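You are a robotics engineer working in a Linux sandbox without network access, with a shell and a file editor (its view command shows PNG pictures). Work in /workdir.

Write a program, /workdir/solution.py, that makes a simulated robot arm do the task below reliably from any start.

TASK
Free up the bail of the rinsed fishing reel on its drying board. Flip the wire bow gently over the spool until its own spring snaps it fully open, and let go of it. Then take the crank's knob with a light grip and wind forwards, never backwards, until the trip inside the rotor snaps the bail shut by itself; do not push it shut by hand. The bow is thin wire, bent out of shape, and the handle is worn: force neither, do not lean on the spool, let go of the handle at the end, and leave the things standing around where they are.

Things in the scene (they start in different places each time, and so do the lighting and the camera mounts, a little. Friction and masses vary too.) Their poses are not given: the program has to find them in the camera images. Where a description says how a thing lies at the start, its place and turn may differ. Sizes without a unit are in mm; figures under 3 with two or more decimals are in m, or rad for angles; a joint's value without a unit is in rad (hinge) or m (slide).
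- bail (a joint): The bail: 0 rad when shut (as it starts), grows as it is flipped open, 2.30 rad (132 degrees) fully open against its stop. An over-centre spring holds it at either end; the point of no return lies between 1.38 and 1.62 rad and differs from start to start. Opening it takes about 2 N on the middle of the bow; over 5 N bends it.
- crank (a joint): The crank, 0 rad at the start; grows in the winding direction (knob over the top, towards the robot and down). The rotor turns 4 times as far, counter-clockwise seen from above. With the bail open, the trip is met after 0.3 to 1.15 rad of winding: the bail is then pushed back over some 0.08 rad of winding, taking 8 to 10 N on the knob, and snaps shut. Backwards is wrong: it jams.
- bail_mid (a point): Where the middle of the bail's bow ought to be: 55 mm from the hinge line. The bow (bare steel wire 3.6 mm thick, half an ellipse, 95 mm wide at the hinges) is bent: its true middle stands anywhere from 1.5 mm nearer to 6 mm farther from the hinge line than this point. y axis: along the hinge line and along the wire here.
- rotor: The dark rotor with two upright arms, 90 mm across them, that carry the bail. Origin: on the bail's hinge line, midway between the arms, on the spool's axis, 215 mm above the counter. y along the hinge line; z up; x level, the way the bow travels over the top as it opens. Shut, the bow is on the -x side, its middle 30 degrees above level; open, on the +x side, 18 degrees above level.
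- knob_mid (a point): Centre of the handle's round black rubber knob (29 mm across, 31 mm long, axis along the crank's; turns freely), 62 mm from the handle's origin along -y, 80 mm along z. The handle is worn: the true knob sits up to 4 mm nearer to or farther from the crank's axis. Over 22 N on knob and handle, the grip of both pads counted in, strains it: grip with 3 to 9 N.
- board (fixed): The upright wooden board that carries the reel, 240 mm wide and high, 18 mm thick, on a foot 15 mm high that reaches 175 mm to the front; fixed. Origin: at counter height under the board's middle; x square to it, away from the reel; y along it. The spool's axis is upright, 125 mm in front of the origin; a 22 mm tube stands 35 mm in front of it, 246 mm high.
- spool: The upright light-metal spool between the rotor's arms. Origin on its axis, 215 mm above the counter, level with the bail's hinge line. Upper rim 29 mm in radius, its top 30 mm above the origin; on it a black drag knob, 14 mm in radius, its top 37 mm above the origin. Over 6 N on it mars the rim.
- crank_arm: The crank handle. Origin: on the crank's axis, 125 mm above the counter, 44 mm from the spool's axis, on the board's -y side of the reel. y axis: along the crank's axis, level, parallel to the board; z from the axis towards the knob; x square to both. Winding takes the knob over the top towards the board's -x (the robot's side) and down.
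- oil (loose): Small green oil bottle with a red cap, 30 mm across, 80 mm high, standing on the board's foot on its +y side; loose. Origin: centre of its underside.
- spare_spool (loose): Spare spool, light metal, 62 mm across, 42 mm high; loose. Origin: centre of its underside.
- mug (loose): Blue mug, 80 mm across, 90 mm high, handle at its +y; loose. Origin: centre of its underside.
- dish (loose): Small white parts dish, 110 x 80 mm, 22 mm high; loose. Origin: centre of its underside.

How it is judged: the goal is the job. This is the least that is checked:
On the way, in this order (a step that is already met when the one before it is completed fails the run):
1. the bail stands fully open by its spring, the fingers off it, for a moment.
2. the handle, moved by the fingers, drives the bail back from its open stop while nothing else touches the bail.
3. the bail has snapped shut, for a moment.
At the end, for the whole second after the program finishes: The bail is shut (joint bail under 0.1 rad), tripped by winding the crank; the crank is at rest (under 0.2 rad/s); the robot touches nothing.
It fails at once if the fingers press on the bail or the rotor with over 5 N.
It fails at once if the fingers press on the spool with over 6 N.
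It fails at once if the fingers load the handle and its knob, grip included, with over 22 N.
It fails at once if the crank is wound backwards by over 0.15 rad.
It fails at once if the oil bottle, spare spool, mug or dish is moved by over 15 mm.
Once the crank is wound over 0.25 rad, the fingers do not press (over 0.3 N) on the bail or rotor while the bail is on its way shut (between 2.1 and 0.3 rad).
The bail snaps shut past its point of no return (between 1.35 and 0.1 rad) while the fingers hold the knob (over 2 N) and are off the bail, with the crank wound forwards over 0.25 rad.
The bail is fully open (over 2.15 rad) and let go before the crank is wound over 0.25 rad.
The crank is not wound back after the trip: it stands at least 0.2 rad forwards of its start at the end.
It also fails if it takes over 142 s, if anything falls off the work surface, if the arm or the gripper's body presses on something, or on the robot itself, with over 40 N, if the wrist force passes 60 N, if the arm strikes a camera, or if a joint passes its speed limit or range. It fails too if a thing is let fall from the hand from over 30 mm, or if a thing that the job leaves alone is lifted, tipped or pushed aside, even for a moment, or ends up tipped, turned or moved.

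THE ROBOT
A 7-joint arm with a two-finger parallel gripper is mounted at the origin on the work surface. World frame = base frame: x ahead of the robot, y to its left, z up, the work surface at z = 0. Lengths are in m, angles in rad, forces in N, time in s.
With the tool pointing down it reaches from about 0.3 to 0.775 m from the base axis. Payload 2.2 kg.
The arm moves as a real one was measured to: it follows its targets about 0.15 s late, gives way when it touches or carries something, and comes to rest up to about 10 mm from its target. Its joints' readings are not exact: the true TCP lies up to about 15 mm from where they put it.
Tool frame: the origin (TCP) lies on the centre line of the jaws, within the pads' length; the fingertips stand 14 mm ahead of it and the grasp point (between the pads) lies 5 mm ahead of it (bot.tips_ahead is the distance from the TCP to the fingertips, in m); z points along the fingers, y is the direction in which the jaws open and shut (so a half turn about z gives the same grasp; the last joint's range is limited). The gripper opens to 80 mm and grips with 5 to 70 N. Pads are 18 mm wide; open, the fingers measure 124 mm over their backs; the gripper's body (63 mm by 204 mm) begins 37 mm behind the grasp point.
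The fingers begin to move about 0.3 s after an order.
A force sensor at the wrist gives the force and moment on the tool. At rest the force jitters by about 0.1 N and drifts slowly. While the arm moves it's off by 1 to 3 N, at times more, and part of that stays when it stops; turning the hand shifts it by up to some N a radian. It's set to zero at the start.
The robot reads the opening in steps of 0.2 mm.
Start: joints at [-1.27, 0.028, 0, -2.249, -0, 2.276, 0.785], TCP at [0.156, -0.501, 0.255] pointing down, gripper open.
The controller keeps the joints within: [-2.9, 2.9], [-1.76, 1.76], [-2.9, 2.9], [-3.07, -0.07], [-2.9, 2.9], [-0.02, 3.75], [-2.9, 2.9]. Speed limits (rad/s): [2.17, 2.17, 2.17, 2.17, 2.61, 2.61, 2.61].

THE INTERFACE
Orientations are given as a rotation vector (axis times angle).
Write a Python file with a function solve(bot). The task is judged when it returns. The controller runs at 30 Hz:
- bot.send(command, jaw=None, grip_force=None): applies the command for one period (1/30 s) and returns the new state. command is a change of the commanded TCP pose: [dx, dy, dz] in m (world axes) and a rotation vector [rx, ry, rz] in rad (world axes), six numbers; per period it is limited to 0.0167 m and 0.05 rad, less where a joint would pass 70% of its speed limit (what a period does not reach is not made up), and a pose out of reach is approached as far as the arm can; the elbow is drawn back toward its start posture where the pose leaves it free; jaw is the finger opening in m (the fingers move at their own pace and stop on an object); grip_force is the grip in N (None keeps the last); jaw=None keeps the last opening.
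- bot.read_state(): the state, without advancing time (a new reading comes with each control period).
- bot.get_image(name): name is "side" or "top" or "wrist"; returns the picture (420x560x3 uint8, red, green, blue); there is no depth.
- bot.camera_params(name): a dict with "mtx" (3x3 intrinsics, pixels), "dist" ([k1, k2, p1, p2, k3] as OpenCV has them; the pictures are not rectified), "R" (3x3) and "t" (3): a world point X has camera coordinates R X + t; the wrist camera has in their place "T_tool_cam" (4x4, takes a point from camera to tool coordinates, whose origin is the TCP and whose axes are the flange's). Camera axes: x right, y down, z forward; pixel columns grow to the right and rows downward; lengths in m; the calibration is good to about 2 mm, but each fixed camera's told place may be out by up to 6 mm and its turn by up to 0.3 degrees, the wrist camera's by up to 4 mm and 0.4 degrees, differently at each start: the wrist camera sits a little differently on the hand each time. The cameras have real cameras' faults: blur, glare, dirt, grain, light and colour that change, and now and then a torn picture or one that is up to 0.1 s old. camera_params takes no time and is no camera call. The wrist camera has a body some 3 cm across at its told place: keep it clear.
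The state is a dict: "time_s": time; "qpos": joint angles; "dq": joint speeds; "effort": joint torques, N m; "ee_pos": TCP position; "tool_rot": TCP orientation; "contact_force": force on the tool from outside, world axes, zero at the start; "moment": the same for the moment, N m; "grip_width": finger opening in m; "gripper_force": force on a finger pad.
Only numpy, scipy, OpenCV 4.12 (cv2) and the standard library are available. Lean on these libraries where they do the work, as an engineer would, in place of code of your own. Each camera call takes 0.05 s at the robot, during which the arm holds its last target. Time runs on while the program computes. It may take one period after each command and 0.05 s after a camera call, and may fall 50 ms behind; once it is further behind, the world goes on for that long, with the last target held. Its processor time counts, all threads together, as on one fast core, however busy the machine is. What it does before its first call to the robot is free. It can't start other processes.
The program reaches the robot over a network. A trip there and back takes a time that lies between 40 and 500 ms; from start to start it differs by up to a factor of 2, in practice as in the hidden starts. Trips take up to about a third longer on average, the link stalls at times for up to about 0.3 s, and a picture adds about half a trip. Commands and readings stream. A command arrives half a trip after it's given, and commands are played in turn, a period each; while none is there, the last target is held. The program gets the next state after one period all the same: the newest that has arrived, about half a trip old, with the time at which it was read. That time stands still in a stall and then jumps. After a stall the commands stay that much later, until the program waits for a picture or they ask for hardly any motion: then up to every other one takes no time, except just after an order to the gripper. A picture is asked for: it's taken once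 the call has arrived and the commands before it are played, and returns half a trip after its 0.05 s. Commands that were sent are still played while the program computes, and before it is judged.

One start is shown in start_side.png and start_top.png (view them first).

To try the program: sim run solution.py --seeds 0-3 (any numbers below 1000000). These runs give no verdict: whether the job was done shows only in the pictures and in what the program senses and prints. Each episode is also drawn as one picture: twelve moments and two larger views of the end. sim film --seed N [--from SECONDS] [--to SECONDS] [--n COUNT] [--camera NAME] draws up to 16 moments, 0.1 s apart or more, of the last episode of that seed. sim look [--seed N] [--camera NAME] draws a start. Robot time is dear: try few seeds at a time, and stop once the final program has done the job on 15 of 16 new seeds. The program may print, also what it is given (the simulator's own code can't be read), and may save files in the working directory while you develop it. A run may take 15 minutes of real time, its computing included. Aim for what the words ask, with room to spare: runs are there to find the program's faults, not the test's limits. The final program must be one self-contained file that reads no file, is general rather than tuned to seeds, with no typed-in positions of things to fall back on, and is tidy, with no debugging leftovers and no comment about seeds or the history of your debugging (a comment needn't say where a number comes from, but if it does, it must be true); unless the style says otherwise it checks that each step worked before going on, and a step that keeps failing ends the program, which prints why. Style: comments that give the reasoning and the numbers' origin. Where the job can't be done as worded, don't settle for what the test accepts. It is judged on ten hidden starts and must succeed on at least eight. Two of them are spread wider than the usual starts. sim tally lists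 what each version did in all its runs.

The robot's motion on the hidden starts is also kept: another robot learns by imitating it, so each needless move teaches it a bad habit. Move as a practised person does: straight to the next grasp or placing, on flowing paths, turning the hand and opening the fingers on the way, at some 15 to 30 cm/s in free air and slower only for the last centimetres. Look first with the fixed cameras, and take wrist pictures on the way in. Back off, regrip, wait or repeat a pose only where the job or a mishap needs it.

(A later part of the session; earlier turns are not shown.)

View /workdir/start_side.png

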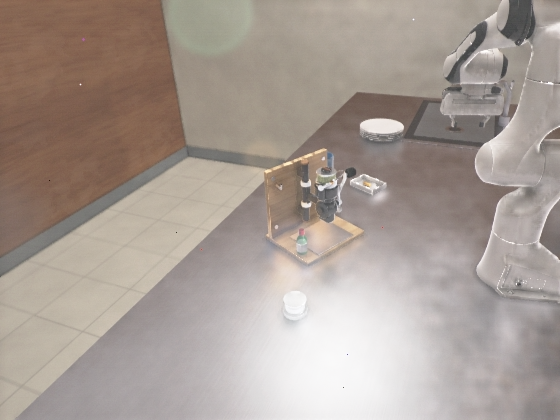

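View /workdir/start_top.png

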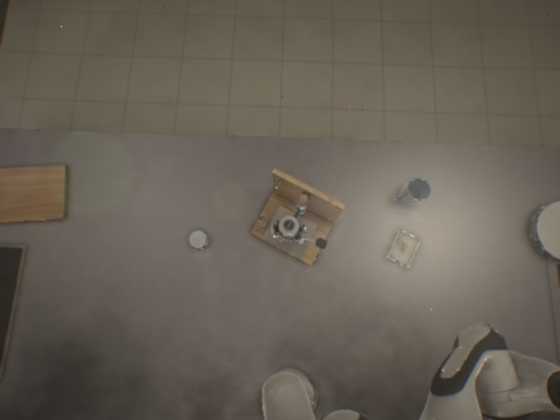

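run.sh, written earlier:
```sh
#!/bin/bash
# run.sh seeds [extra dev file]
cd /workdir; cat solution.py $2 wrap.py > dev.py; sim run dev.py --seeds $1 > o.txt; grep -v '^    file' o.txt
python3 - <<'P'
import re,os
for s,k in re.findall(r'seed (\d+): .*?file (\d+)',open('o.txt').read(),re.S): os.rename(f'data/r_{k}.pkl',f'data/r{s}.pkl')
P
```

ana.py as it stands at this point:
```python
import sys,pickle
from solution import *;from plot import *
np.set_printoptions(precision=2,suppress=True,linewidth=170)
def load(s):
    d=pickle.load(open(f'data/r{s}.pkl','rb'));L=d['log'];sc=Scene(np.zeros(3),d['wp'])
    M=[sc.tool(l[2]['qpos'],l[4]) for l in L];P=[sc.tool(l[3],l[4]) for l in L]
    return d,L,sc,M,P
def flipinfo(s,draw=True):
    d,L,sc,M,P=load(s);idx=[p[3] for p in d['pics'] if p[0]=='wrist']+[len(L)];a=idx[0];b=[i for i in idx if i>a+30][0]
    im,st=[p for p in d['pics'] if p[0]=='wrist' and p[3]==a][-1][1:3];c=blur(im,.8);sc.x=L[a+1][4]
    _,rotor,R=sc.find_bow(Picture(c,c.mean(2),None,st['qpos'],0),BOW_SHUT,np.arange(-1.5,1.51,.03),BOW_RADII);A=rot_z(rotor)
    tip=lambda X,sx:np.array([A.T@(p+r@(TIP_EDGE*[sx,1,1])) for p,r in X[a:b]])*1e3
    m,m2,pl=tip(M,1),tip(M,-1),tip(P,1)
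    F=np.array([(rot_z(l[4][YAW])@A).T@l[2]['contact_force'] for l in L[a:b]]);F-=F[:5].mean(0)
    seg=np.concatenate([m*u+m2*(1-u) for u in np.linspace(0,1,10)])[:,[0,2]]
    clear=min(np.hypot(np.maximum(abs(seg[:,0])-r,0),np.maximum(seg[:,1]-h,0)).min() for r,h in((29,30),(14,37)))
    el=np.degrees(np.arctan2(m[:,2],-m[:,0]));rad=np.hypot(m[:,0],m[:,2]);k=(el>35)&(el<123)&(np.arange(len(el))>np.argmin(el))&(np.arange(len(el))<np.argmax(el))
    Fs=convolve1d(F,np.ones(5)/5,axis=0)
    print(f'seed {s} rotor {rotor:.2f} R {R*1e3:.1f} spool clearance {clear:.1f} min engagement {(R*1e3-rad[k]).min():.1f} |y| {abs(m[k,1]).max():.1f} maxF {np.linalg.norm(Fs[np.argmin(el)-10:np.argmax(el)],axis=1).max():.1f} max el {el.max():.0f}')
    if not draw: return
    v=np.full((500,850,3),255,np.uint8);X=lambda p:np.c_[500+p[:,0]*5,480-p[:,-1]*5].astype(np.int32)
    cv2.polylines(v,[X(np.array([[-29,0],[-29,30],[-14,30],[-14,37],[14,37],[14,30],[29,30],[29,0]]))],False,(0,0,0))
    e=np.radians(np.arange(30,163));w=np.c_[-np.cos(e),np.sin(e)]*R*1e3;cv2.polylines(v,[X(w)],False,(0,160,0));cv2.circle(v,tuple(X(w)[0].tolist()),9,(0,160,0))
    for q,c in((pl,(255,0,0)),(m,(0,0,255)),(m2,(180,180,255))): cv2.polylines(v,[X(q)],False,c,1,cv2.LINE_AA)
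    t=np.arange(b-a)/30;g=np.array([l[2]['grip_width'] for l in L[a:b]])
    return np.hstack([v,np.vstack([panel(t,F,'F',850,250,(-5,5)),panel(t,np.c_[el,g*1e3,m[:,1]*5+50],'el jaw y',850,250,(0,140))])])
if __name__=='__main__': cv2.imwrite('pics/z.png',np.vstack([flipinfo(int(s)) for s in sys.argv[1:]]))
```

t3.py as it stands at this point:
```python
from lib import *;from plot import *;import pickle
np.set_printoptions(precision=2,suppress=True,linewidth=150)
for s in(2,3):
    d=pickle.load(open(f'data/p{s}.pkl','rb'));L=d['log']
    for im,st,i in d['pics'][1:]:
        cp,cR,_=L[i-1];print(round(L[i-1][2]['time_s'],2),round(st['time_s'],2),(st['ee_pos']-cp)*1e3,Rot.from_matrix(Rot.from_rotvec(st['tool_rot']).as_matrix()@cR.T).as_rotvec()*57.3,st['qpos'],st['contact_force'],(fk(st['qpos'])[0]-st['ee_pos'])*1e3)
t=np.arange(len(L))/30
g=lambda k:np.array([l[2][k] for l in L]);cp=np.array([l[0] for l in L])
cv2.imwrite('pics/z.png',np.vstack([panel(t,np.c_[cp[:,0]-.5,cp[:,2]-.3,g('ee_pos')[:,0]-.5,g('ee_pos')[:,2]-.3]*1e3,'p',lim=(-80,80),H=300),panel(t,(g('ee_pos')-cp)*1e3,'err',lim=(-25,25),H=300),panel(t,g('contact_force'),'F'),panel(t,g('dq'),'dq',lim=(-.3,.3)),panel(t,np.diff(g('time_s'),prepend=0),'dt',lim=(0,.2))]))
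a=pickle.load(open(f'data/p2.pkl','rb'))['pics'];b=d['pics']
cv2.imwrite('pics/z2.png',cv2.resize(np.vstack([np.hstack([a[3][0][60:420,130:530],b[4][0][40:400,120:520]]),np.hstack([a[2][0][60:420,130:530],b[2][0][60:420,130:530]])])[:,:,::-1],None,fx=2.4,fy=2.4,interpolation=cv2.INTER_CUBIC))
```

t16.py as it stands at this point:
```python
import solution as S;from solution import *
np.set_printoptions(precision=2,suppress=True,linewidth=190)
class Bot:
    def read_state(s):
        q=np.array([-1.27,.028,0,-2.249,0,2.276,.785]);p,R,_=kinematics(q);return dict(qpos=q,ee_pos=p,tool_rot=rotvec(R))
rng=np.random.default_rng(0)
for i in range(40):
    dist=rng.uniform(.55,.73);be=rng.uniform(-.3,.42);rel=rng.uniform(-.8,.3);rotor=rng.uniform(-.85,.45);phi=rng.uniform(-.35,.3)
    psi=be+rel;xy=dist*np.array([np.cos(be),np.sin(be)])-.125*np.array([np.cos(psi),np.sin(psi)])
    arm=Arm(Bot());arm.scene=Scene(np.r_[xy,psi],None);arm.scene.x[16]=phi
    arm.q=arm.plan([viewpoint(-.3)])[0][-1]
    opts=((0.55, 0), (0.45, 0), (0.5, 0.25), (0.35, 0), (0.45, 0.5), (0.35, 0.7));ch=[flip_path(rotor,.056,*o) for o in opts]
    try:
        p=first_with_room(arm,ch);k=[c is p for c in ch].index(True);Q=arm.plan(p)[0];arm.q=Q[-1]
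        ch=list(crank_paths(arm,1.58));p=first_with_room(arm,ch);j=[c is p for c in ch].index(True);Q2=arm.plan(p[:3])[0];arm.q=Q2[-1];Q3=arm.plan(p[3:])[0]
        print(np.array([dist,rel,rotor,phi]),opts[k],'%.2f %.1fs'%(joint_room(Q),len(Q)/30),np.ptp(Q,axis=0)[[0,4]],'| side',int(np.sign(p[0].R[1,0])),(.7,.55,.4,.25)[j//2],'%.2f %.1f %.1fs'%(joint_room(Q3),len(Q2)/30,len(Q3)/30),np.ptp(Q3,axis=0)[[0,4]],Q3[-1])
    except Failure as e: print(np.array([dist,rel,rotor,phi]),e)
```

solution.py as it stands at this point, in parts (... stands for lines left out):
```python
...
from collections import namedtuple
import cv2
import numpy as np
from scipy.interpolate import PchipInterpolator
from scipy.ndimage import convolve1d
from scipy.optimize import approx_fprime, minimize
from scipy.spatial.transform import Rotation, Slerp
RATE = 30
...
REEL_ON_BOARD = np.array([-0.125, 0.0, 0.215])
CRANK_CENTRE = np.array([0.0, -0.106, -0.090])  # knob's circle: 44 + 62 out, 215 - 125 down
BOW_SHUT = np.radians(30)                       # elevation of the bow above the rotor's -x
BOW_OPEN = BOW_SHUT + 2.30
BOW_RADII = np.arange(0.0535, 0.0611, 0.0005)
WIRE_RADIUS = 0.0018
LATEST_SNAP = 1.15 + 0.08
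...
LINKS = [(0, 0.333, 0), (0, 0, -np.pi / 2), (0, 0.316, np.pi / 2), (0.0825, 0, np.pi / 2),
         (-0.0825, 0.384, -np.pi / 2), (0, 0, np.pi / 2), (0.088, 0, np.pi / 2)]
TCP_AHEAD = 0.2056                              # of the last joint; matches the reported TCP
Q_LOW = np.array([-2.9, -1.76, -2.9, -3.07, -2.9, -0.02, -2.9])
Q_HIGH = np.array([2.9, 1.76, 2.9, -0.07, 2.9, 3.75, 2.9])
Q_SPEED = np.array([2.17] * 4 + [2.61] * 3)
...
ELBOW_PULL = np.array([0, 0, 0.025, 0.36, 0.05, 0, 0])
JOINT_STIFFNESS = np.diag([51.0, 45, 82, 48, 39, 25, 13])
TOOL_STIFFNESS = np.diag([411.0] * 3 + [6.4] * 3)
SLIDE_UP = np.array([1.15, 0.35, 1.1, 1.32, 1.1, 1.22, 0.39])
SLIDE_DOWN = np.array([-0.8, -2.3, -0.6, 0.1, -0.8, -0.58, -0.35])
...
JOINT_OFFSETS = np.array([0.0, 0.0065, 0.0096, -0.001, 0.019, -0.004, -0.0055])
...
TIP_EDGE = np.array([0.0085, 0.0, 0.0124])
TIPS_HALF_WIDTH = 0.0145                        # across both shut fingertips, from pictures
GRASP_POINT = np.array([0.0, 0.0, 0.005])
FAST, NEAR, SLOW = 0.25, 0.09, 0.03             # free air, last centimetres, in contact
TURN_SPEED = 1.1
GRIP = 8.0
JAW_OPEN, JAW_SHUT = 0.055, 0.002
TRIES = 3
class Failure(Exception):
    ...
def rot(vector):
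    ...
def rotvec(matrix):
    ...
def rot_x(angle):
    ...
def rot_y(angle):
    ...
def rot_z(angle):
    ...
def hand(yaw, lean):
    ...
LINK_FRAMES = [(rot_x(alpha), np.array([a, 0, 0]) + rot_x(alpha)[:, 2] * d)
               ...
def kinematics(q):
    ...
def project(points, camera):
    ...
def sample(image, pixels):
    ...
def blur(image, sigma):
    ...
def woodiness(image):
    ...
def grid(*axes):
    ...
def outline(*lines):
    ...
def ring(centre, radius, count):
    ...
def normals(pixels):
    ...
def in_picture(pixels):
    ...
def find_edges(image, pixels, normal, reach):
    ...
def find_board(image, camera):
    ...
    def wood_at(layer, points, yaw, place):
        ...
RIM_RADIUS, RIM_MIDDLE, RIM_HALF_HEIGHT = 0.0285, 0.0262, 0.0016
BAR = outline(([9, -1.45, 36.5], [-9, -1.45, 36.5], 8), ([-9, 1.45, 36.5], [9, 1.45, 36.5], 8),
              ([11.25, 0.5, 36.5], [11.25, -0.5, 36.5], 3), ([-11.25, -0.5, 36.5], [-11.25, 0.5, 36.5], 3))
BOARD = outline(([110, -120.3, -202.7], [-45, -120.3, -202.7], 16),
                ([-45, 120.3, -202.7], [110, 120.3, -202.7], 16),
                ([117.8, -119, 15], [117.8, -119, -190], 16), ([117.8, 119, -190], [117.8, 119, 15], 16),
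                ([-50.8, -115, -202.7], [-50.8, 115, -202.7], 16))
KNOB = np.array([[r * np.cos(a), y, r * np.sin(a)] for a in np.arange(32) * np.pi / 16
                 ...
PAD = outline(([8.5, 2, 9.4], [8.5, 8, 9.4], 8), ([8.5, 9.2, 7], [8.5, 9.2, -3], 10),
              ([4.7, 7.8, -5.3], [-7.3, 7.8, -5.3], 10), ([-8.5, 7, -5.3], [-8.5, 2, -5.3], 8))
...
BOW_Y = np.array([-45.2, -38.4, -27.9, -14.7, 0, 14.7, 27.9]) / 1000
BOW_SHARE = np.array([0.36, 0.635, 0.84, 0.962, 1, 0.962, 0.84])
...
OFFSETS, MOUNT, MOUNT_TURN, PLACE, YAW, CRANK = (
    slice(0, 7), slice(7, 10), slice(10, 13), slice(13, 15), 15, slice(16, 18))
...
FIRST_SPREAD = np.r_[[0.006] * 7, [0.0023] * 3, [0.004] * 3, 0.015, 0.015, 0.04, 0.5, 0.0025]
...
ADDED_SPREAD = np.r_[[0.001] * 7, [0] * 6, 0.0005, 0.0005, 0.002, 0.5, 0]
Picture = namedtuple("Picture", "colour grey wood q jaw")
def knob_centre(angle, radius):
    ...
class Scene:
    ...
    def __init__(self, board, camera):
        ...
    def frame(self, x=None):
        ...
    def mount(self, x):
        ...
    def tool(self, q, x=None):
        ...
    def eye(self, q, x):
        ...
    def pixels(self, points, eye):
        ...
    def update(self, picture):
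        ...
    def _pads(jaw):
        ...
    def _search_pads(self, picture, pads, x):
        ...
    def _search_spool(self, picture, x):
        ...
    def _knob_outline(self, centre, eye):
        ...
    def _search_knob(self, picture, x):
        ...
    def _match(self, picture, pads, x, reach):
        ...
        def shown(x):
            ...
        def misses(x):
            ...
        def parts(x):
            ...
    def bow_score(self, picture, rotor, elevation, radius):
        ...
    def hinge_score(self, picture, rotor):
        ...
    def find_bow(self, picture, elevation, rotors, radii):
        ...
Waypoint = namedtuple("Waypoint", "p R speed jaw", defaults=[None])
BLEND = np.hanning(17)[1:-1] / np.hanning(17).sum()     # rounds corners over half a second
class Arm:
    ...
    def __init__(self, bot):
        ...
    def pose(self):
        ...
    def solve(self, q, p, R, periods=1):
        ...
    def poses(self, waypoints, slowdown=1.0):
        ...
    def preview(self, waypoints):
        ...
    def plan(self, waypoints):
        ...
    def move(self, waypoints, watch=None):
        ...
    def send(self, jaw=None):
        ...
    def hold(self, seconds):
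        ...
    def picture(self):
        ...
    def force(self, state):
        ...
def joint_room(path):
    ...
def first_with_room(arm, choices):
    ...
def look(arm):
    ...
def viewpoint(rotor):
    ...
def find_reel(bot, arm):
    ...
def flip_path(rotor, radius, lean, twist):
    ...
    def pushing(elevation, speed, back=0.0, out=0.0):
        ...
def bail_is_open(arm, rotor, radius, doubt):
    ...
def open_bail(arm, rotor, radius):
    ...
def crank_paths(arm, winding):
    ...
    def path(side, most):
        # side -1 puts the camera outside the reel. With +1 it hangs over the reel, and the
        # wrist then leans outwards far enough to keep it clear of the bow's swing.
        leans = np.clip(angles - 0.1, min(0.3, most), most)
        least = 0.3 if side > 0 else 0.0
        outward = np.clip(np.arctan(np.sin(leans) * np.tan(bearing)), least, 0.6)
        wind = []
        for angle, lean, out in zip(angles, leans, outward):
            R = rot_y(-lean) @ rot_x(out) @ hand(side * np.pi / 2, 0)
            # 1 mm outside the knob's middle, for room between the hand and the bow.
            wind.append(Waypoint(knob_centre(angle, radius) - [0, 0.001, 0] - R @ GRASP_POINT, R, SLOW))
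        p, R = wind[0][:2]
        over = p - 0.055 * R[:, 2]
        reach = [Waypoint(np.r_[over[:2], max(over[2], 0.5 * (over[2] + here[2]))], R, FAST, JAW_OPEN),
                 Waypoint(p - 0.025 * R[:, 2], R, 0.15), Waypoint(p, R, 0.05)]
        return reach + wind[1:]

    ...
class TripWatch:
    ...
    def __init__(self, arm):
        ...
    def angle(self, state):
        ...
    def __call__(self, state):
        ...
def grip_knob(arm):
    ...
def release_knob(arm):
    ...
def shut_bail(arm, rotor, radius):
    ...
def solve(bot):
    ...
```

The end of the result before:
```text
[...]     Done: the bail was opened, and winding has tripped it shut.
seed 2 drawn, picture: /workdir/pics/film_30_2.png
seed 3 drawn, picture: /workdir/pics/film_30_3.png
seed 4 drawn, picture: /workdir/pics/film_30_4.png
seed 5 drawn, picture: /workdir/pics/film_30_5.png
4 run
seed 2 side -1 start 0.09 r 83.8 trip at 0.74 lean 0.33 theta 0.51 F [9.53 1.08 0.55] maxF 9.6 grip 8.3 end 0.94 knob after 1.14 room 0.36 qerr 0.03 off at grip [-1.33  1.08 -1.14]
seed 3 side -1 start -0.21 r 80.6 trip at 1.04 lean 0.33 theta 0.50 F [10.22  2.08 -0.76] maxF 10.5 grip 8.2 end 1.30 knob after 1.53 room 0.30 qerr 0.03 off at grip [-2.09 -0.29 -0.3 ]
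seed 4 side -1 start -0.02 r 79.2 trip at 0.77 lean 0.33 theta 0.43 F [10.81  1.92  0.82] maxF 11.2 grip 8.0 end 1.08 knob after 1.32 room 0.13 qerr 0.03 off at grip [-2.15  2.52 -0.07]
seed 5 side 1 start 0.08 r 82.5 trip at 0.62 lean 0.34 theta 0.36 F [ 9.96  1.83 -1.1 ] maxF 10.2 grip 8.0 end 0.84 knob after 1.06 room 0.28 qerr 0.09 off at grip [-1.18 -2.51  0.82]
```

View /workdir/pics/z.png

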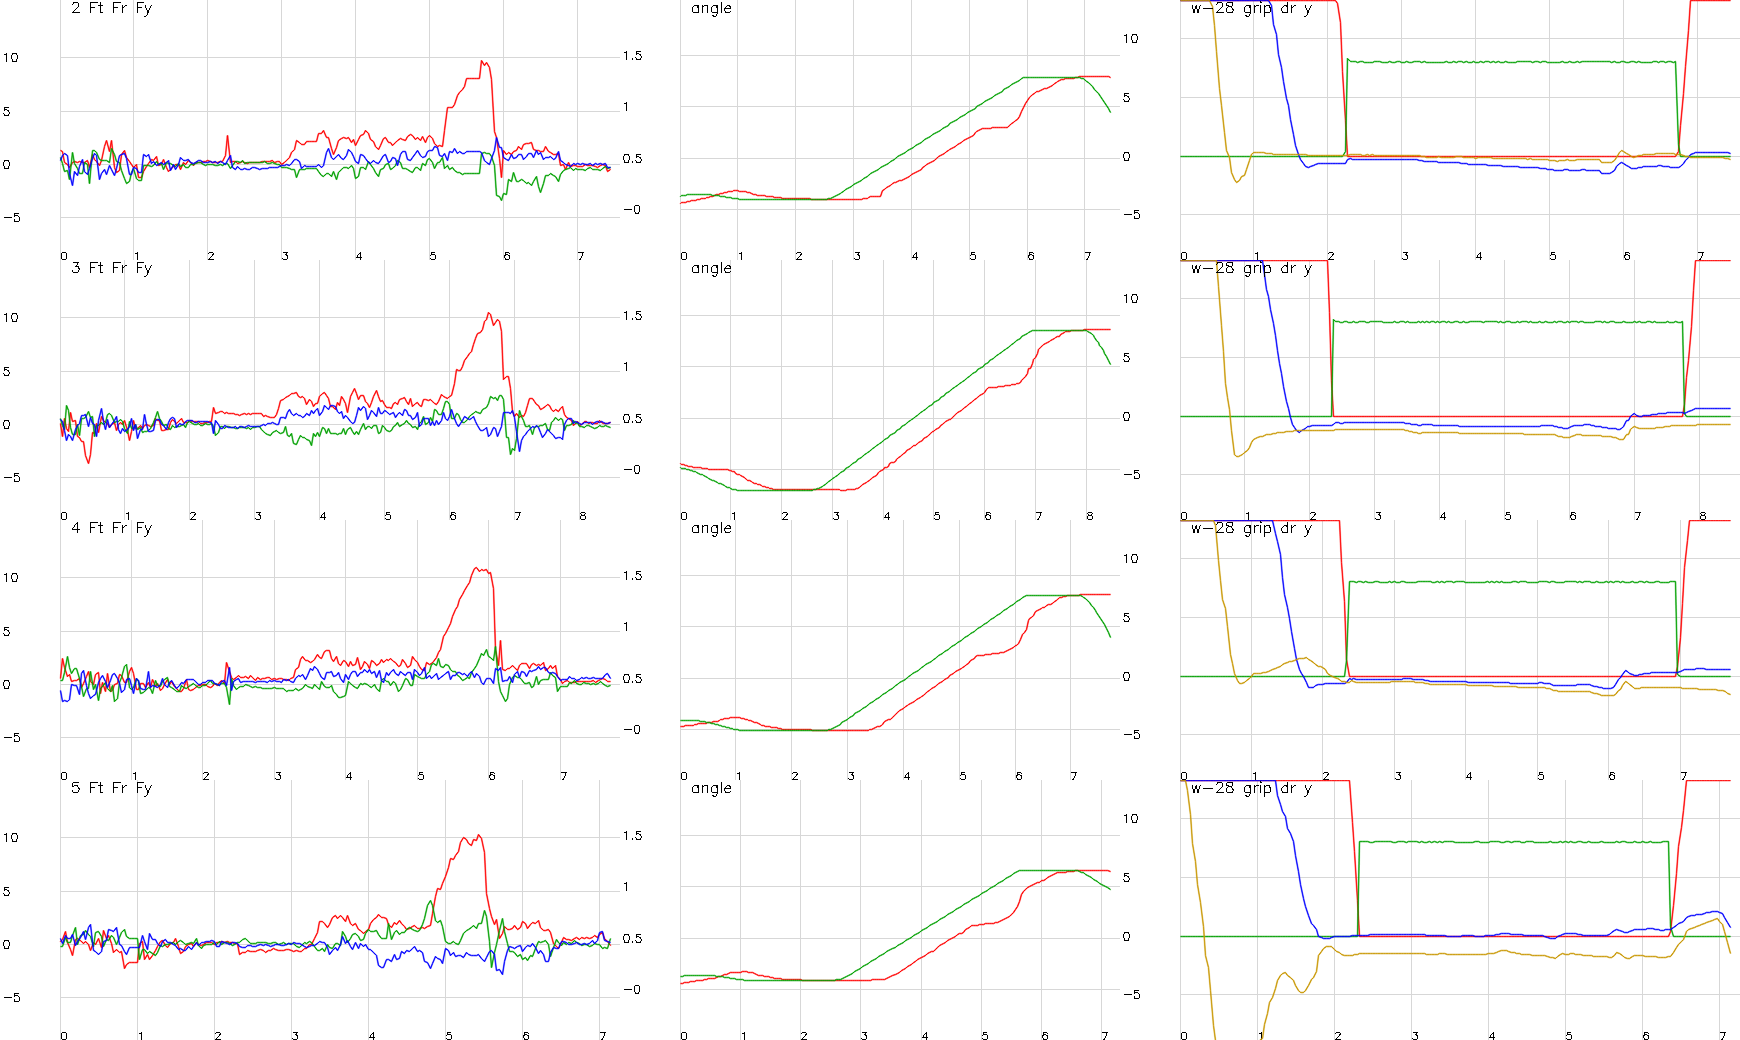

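```bash
cd /workdir; cat > pics.py <<'E'
import sys,pickle,cv2,numpy as np
rows=[]
for s in sys.argv[1:]:
    p=[p[1][:,:,::-1] for p in pickle.load(open(f'data/r{s}.pkl','rb'))['pics'] if p[0]=='wrist'];p=(p+[p[0]*0]*3)[:3] if len(p)<3 else [p[0],p[-2],p[-1]];r=np.hstack(p).copy();cv2.putText(r,s,(5,25),0,.9,(0,0,255),2);rows.append(r)
cv2.imwrite('pics/z2.png',np.vstack(rows))
E
python3 pics.py 2 3 4 5
```

View /workdir/pics/z2.png

View /workdir/pics/film_30_5.png

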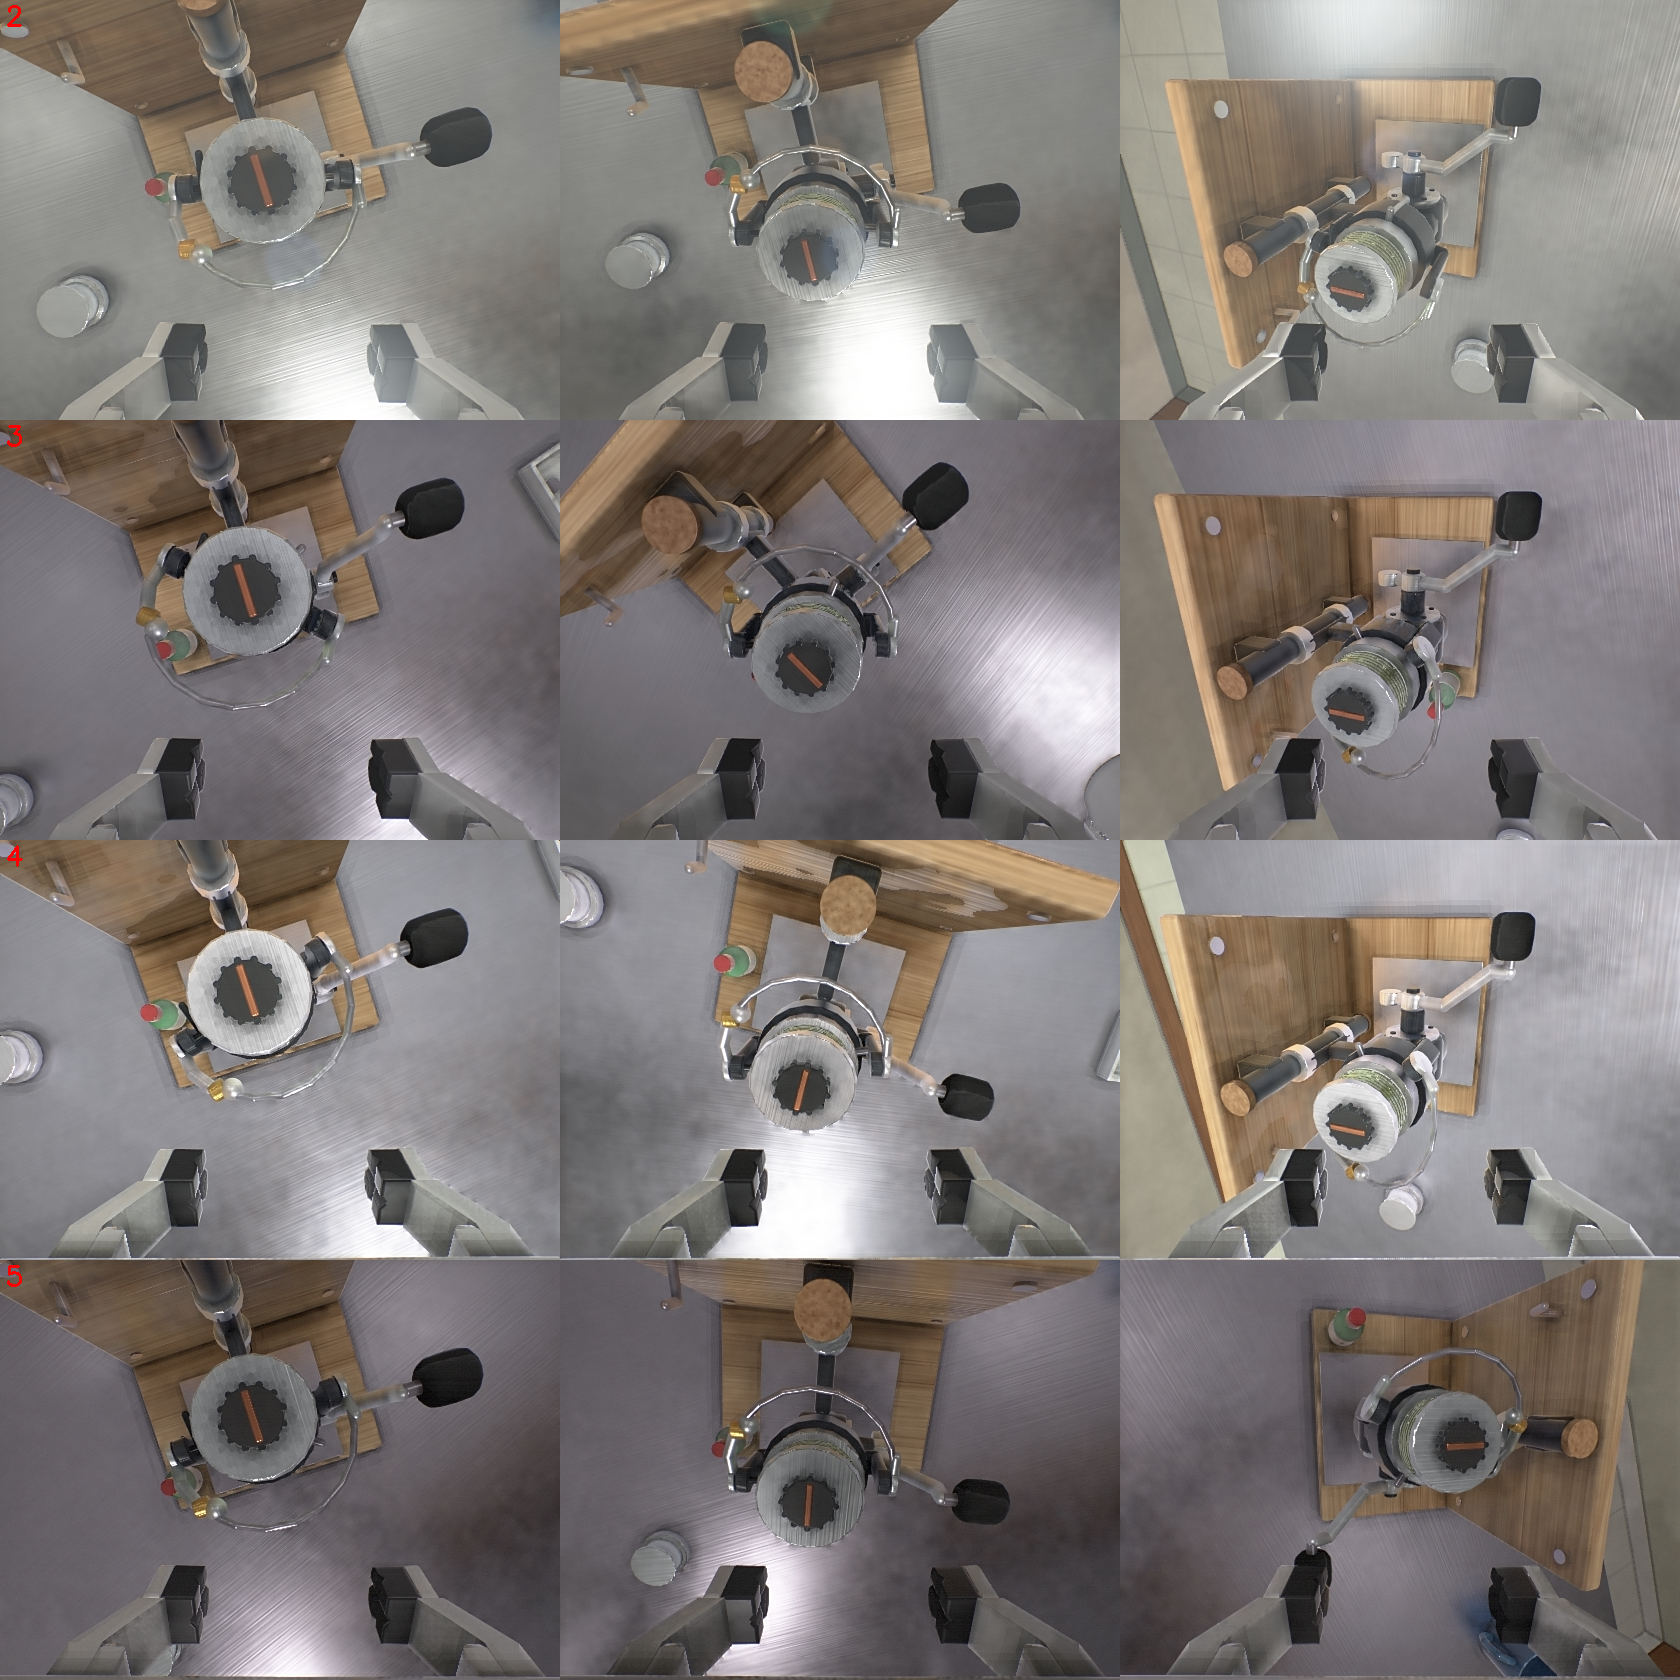

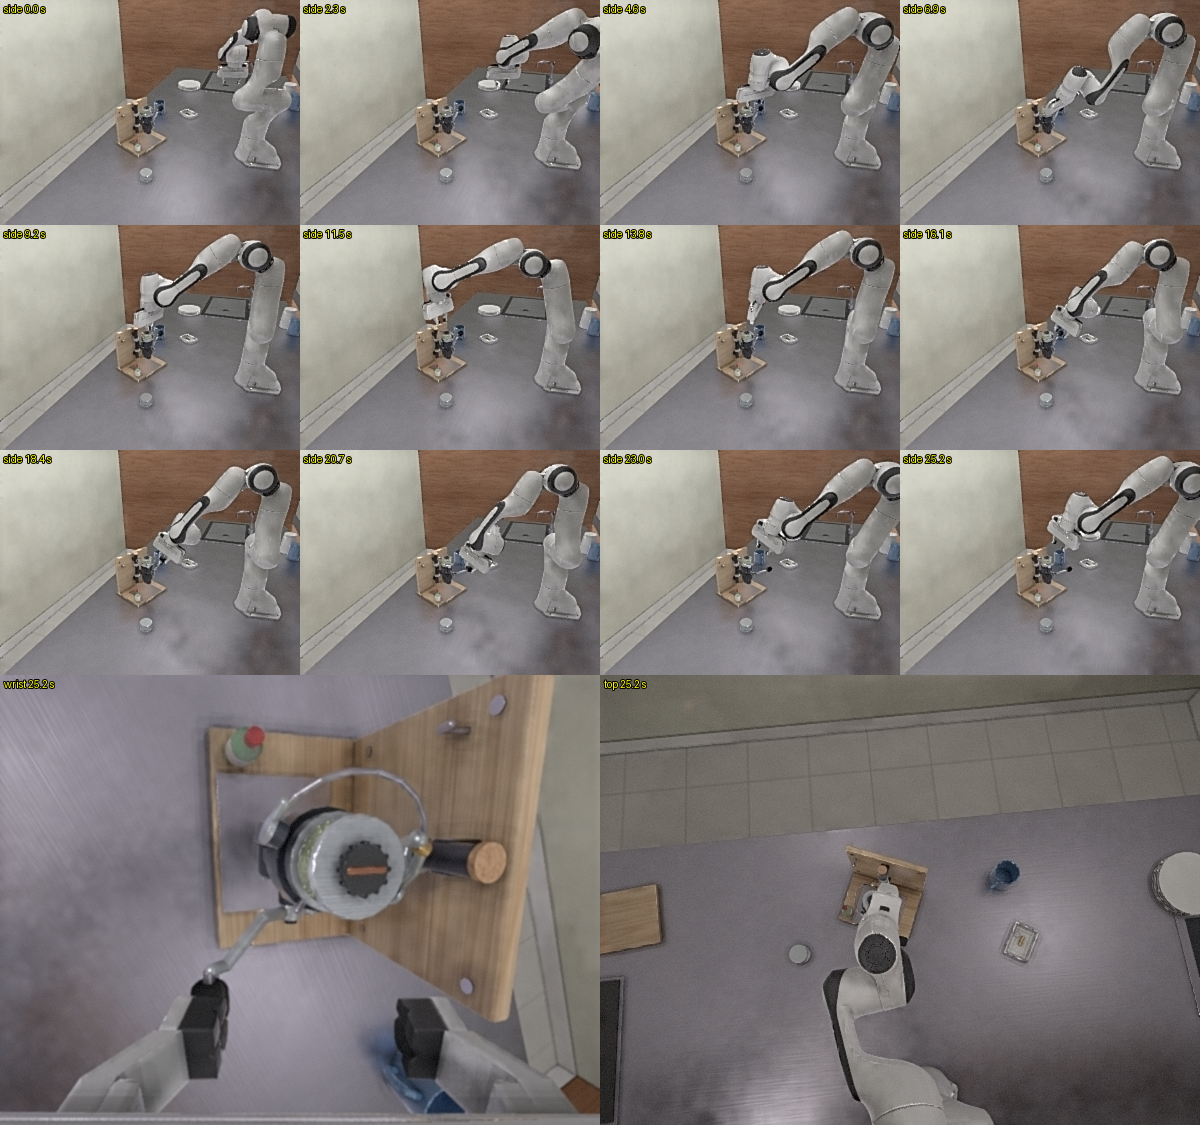

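```bash
cd /workdir; mkdir -p data/keep; cp data/r[2-5].pkl data/keep/; cp solution.py keep.py
sed -i 's/leans = np.clip(angles - 0.1, min(0.3, most), most)/leans = np.interp(angles - start, [0, 0.2, 0.6], [0.3, 0.25, -0.1])/' solution.py; ./run.sh 3-4 | cut -c1-150; python3 anaw.py 3 4; cp keep.py solution.py
```

View /workdir/pics/z.png

```text
seed 3: ran (25.52 s, 0.41 s of it while the program computed)
  peaks (forces smoothed over 0.04 s; joint_speed as a share of its limit): {'wrist_N': 12.81, 'joint_speed': 0.51}
  printed:
    bow 0.548655 -0.7199999999999993 0.059500000000000004 [-0.20351505  0.0805935 ] {'rim': np.float64(0.6944444444444444), 'bar': np.float64(1.0), 'b
    shut (np.float32(0.04962681), np.float64(-0.7199999999999993), np.float64(0.061500000000000006)) open (np.float32(0.6144127), np.float64(-0.719999
    wind True tripped 9.722321492018784 1.2496752658607337
    shut (np.float32(0.58588463), np.float64(5.393408480262927), np.float64(0.059500000000000004)) open (np.float32(0.48535204), np.float64(5.51340848
    Done: the bail was opened, and winding has tripped it shut.
seed 4: ran (25.46 s, 0.41 s of it while the program computed)
  peaks (forces smoothed over 0.04 s; joint_speed as a share of its limit): {'wrist_N': 13.24, 'joint_speed': 0.49}
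  printed:
    bow 0.7003115 0.27000000000000157 0.057 [-0.02302751  0.07918962] {'rim': np.float64(0.8472222222222222), 'bar': np.float64(1.0), 'board': np.floa
    shut (np.float32(0.19040138), np.float64(0.27000000000000157), np.float64(0.059000000000000004)) open (np.float32(0.9539711), np.float64(0.3000000
    wind True tripped 11.651787498707128 1.0005081720911502
    shut (np.float32(0.5776873), np.float64(5.785502107379185), np.float64(0.058)) open (np.float32(0.48942533), np.float64(5.785502107379185), np.flo
    Done: the bail was opened, and winding has tripped it shut.
seed 3 drawn, picture: /workdir/pics/film_32_3.png
seed 4 drawn, picture: /workdir/pics/film_32_4.png
2 run
seed 3 side -1 start -0.21 r 80.6 trip at 1.04 lean -0.09 theta 0.92 F [10.19  7.12 -2.15] maxF 12.6 grip 8.2 end 1.28 knob after 1.48 room 0.30 qerr 0.03 off at grip [-2.09 -0.29 -0.3 ]
seed 4 side -1 start -0.02 r 79.2 trip at 0.81 lean -0.08 theta 0.88 F [11.77  7.69 -1.15] maxF 14.1 grip 8.0 end 1.05 knob after 1.28 room 0.13 qerr 0.03 off at grip [-2.15  2.52 -0.07]
```

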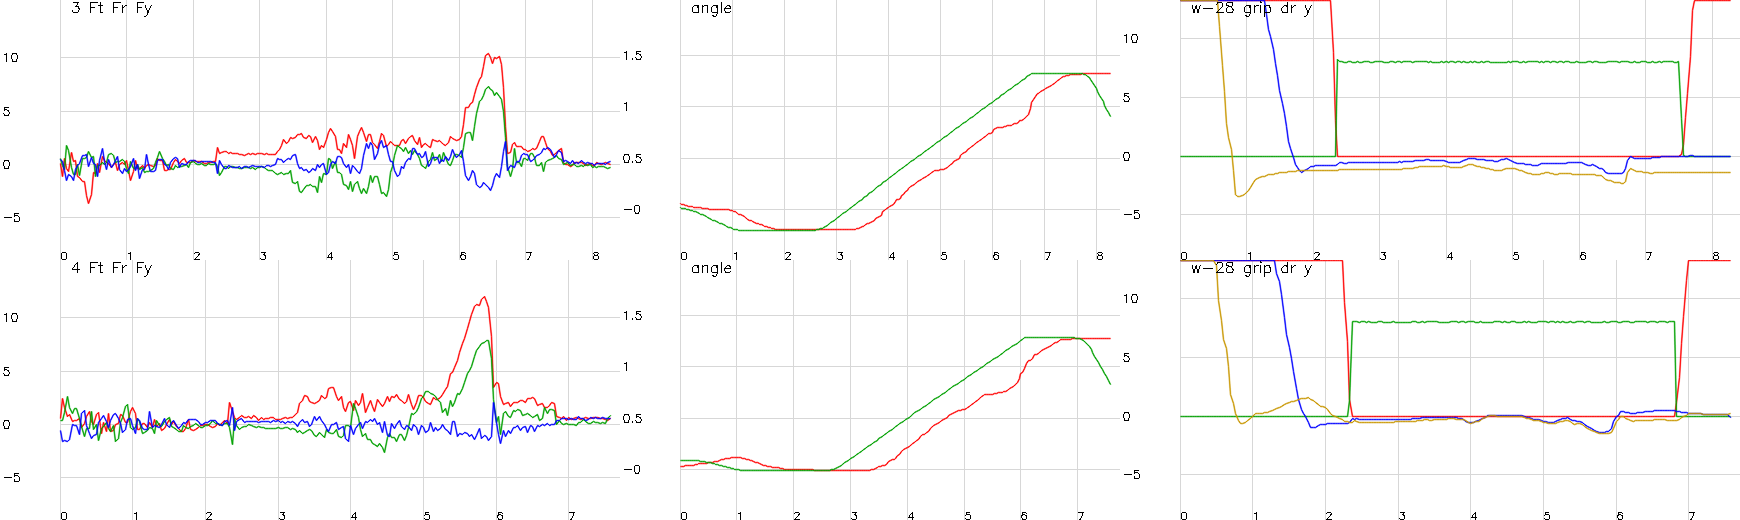

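```bash
cd /workdir; cat > t17.py <<'E'
from solution import *;import pickle
np.set_printoptions(precision=2,suppress=True,linewidth=190)
def mk(im,st):
    c=blur(im,.8);return Picture(c,c.mean(2),woodiness(im),st['qpos'],st['grip_width'])
def scores(self,picture,rotor,elevation,radius):
    at = np.linspace(0.15, len(BOW_Y) - 1.15, 48) + np.array([[0], [0.01]])
    y, share = (np.interp(at, np.arange(len(BOW_Y)), v) for v in (BOW_Y, BOW_SHARE))
    wire = np.stack([-radius * share, y, 0 * y], -1) @ (rot_z(rotor) @ rot_y(elevation)).T
    eye = self.eye(picture.q, self.x);px = self.pixels(wire, eye);n=normals(px)
    half = 0.0015 * self.camera["mtx"][0, 0] / np.linalg.norm(wire[0] - eye[0], axis=1)
    across = half[:, None] * [-1, -1, 1, 1] + [-1, 1, -1, 1]
    v = sample(picture.colour, px[0][:, None] + across[..., None] * n[:, None]);e=v[:, 1::2] - v[:, ::2];E=np.linalg.norm(e,axis=2)
    a=np.tanh(np.sqrt(E.prod(1))/25)
    t=n[:,::-1]*[1,-1];c=px[0][:,None]+(half[:,None]*[-1,1])[...,None]*n[:,None]
    A=np.linalg.norm(sample(picture.colour,c+t[:,None])-sample(picture.colour,c-t[:,None]),axis=2)
    b=np.sqrt((E**2/(E**2+(3*A)**2+100)).prod(1))
    r=np.tanh(np.sqrt(np.maximum(-(e[:,0]*e[:,1]).sum(1),0))/25)
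    c2=b*(-(e[:,0]*e[:,1]).sum(1)>0)
    return np.array([a.mean(),b.mean(),r.mean(),c2.mean(),np.exp(np.log(b.reshape(6,8).mean(1)+.02).mean())])
for f in['keep/r2','keep/r3','keep/r4','keep/r5','r3','r4']:
    d=pickle.load(open(f'data/{f}.pkl','rb'));W=[p for p in d['pics'] if p[0]=='wrist'];sc=Scene(W[0][4][0][13:16],d['wp'])
    for i,(n,im,st,_,(x,cov,first)) in enumerate(W):
        sc.x,sc.cov,sc.first=x.copy(),cov,first;p=mk(im,st);sc.update(p)
        if i==0: _,rot0,R=sc.find_bow(p,BOW_SHUT,np.arange(-1.5,1.5,.03),BOW_RADII);a0=sc.x[16]
        ro=rot0+4*(sc.x[16]-a0);S=[np.array([[scores(sc,p,ro+dr,e,R+dR) for dR in(-.001,0,.001)] for dr in np.arange(-.24,.25,.06)]) for e in(BOW_SHUT,BOW_OPEN)]
        print(f,i,'true',S[i==1].max((0,1)),'false',S[i!=1].max((0,1)),S[i==1][...,1].max(1).argmax()-4)
E
OMP_NUM_THREADS=1 python3 t17.py
cat > t18.py <<'E'
exec(open('t16.py').read().split('for i in range')[0])
def path(arm,side,le,oe,winding=1.58):
    start,radius=arm.scene.x[CRANK];angles=start+np.linspace(0,winding,17);here=arm.pose()[0];wind=[]
    for a in angles:
        lean=np.interp(a,[.5,1.5],[.3,le]);out=np.interp(a,[.5,1.5],[.3 if side>0 else 0,oe])
        R=rot_y(-lean)@rot_x(out)@hand(side*np.pi/2,0);wind.append(Waypoint(knob_centre(a,radius)-R@GRASP_POINT,R,SLOW))
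    p,R=wind[0][:2];return [Waypoint(p-.07*R[:,2],R,FAST),Waypoint(p,R,.1)]+wind[1:]
for i in range(24):
    dist=rng.uniform(.55,.73);be=rng.uniform(-.3,.42);rel=rng.uniform(-.8,.3);rotor=rng.uniform(-.85,.45);phi=rng.uniform(-.25,.25)
    psi=be+rel;xy=dist*np.array([np.cos(be),np.sin(be)])-.125*np.array([np.cos(psi),np.sin(psi)])
    arm=Arm(Bot());arm.scene=Scene(np.r_[xy,psi],None);arm.scene.x[16]=phi
    arm.q=arm.plan([viewpoint(-.3),Waypoint(rot_z(rotor) @ [0, -0.02, 0.105], hand(rotor, 0.05), 0.05)])[0][-1]
    o,A=arm.scene.frame();aw=A.T@o+knob_centre(1.3,.08);s=f'{dist:.2f} {rel:5.2f} b{np.arctan2(aw[1],aw[0]):5.2f} '
    for side in(-1,1):
        for le in(.55,.3,0.05):
            for oe in(0,.3):
                Q=arm.preview(path(arm,side,le,oe));r=joint_room(Q);s+=f'{abs(np.diff(Q[-45:],axis=0)).sum():4.1f}/{r:4.2f} ' if r>.03 else '    -     '
        s+='| '
    print(s)
E
OMP_NUM_THREADS=1 python3 t18.py
```

```text
keep/r2 0 true [0.67 0.48 0.28 0.15 0.47] false [0.29 0.12 0.16 0.07 0.13] 0
keep/r2 1 true [0.88 0.64 0.62 0.44 0.64] false [0.27 0.13 0.17 0.08 0.13] 0
keep/r2 2 true [0.69 0.49 0.5  0.37 0.47] false [0.41 0.14 0.19 0.07 0.15] 1
keep/r3 0 true [0.55 0.42 0.16 0.1  0.39] false [0.23 0.07 0.14 0.05 0.07] 0
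keep/r3 1 true [0.63 0.42 0.28 0.14 0.42] false [0.07 0.02 0.03 0.01 0.04] 0
keep/r3 2 true [0.63 0.47 0.42 0.34 0.49] false [0.51 0.21 0.27 0.14 0.16] 1
keep/r4 0 true [0.7  0.52 0.41 0.3  0.52] false [0.36 0.13 0.23 0.08 0.13] -1
keep/r4 1 true [0.95 0.75 0.65 0.51 0.76] false [0.24 0.08 0.15 0.06 0.09] 0
keep/r4 2 true [0.6  0.32 0.4  0.24 0.33] false [0.56 0.21 0.27 0.09 0.17] 4
keep/r5 0 true [0.56 0.41 0.27 0.22 0.4 ] false [0.27 0.11 0.12 0.05 0.1 ] -1
keep/r5 1 true [0.82 0.58 0.59 0.41 0.59] false [0.19 0.05 0.06 0.01 0.06] 0
keep/r5 2 true [0.77 0.67 0.48 0.45 0.67] false [0.24 0.1  0.15 0.07 0.1 ] -1
r3 0 true [0.55 0.42 0.16 0.1  0.39] false [0.23 0.07 0.14 0.05 0.07] 0
r3 1 true [0.63 0.42 0.28 0.14 0.42] false [0.07 0.02 0.03 0.01 0.04] 0
r3 2 true [0.61 0.4  0.39 0.26 0.41] false [0.5  0.2  0.27 0.15 0.16] 2
r4 0 true [0.7  0.52 0.41 0.3  0.52] false [0.36 0.13 0.23 0.08 0.13] -1
r4 1 true [0.95 0.75 0.65 0.51 0.76] false [0.24 0.08 0.15 0.06 0.09] 0
r4 2 true [0.64 0.34 0.42 0.26 0.33] false [0.58 0.23 0.28 0.13 0.18] -1
0.66 -0.75 b 0.89     -         -         -         -         -         -     |  4.9/0.31  6.5/0.31  3.3/0.31  5.9/0.29  1.6/0.31  3.2/0.31 | 
0.71  0.00 b-0.21  5.1/0.27  4.5/0.61  1.2/0.56  2.7/0.64  0.9/0.67  1.8/0.69 |     -      3.2/0.35  2.3/0.56  1.6/0.67  2.3/0.69  1.2/0.75 | 
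0.70  0.14 b-0.40  6.6/0.35  3.6/0.66  1.4/0.59  2.3/0.69  1.2/0.69  1.6/0.72 |     -      2.9/0.42  2.0/0.60  1.5/0.72  2.3/0.73  1.2/0.81 | 
0.58 -0.20 b 0.03     -         -      1.3/0.06  4.8/0.11  1.1/0.17  2.8/0.18 |     -         -      3.2/0.07  2.6/0.15  3.0/0.17  1.6/0.21 | 
0.56 -0.06 b-0.20     -      6.3/0.08  3.3/0.05  3.6/0.12  1.2/0.14  2.2/0.17 |     -      4.5/0.09  3.5/0.07  2.3/0.16  2.9/0.16  1.6/0.22 | 
0.62  0.28 b-0.61  3.4/0.50  2.8/0.55  1.6/0.48  1.9/0.57  1.3/0.54  1.4/0.58 |     -      2.4/0.27  1.7/0.49  1.3/0.63  2.1/0.57  1.2/0.70 | 
0.67 -0.65 b 0.74     -         -         -         -         -         -     |  6.0/0.32     -      3.8/0.33  4.3/0.31  2.1/0.36  1.9/0.35 | 
0.61  0.18 b-0.50  4.0/0.39  3.2/0.43  1.7/0.37  2.1/0.45  1.3/0.43  1.4/0.46 |     -      2.4/0.27  1.7/0.38  1.4/0.50  2.2/0.46  1.3/0.57 | 
0.65 -0.15 b-0.02  8.7/0.26  5.3/0.35  1.1/0.29  3.4/0.37  0.9/0.40  2.3/0.42 |     -      3.3/0.24  2.7/0.29  1.7/0.41  2.4/0.42  1.3/0.47 | 
0.71 -0.11 b-0.05  2.7/0.22  5.2/0.53  1.0/0.48  3.1/0.56  0.8/0.59  2.1/0.59 |     -      3.4/0.27  2.7/0.49  1.8/0.59  2.3/0.62  1.3/0.66 | 
0.69  0.16 b-0.43  5.3/0.52  3.4/0.66  1.4/0.59  2.2/0.69  1.3/0.69  1.5/0.72 |  4.2/0.19  2.7/0.46  1.9/0.59  1.4/0.72  2.4/0.72  1.3/0.82 | 
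0.58  0.08 b-0.38  5.4/0.22  3.9/0.27  2.0/0.21  2.5/0.29  1.3/0.28  1.7/0.31 |  3.8/0.13  2.5/0.31  1.7/0.24  1.5/0.34  2.4/0.31  1.4/0.40 | 
0.62 -0.70 b 0.82     -         -         -         -         -         -     |  5.5/0.16     -      4.1/0.18  1.5/0.11  2.1/0.20  3.0/0.18 | 
0.67  0.24 b-0.53  3.7/0.60  2.9/0.66  1.4/0.59  2.0/0.69  1.4/0.67  1.4/0.70 |  3.2/0.40  2.3/0.51  1.6/0.60  1.2/0.73  2.2/0.71  1.3/0.82 | 
0.66 -0.32 b 0.23     -      7.6/0.17     -      4.6/0.17  1.2/0.17  2.9/0.17 |  8.6/0.19  4.3/0.06  4.2/0.28  2.1/0.38  2.5/0.38  1.1/0.41 | 
0.63  0.29 b-0.63  3.4/0.53  2.8/0.58  1.6/0.52  1.8/0.60  1.3/0.58  1.4/0.61 |  3.4/0.05  2.3/0.31  1.6/0.52  1.3/0.66  2.2/0.60  1.2/0.74 | 
0.69 -0.22 b 0.09     -      5.6/0.38  1.4/0.24  3.4/0.38  0.9/0.38  2.3/0.38 |  7.6/0.06  3.6/0.24  3.3/0.37  1.7/0.48  2.4/0.49  1.2/0.53 | 
0.68  0.23 b-0.51  4.9/0.59  3.3/0.68  1.5/0.61  2.1/0.71  1.3/0.70  1.4/0.73 |  4.2/0.10  2.7/0.42  1.8/0.61  1.4/0.75  2.3/0.73  1.2/0.83 | 
0.72 -0.78 b 0.92     -         -         -         -         -         -     |  4.1/0.50  6.4/0.49  2.7/0.50  2.9/0.43  1.5/0.50  2.3/0.49 | 
0.72  0.27 b-0.54  4.2/0.53  3.7/0.82  1.4/0.77  2.1/0.88  1.3/0.87  1.5/0.90 |  3.8/0.53  3.2/0.70  1.9/0.77  1.3/0.91  2.3/0.91  1.2/1.02 | 
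0.64  0.08 b-0.35  4.4/0.41  3.4/0.45  1.6/0.39  2.2/0.47  1.2/0.46  1.6/0.49 |     -      2.4/0.34  1.6/0.40  1.4/0.51  2.2/0.49  1.2/0.58 | 
0.65  0.22 b-0.53  3.8/0.53  3.0/0.58  1.6/0.52  1.9/0.61  1.3/0.59  1.4/0.62 |     -      2.6/0.31  1.7/0.52  1.5/0.65  2.2/0.62  1.3/0.70 | 
0.66 -0.01 b-0.22  6.4/0.41  4.0/0.46  1.8/0.39  2.6/0.48  1.1/0.49  1.9/0.51 |     -      3.0/0.25  2.2/0.40  1.8/0.51  2.3/0.51  1.5/0.58 | 
0.64 -0.73 b 0.86     -         -         -         -         -         -     |  6.4/0.24  6.1/0.14  3.6/0.25  4.5/0.18  1.9/0.26  2.6/0.25 |
```

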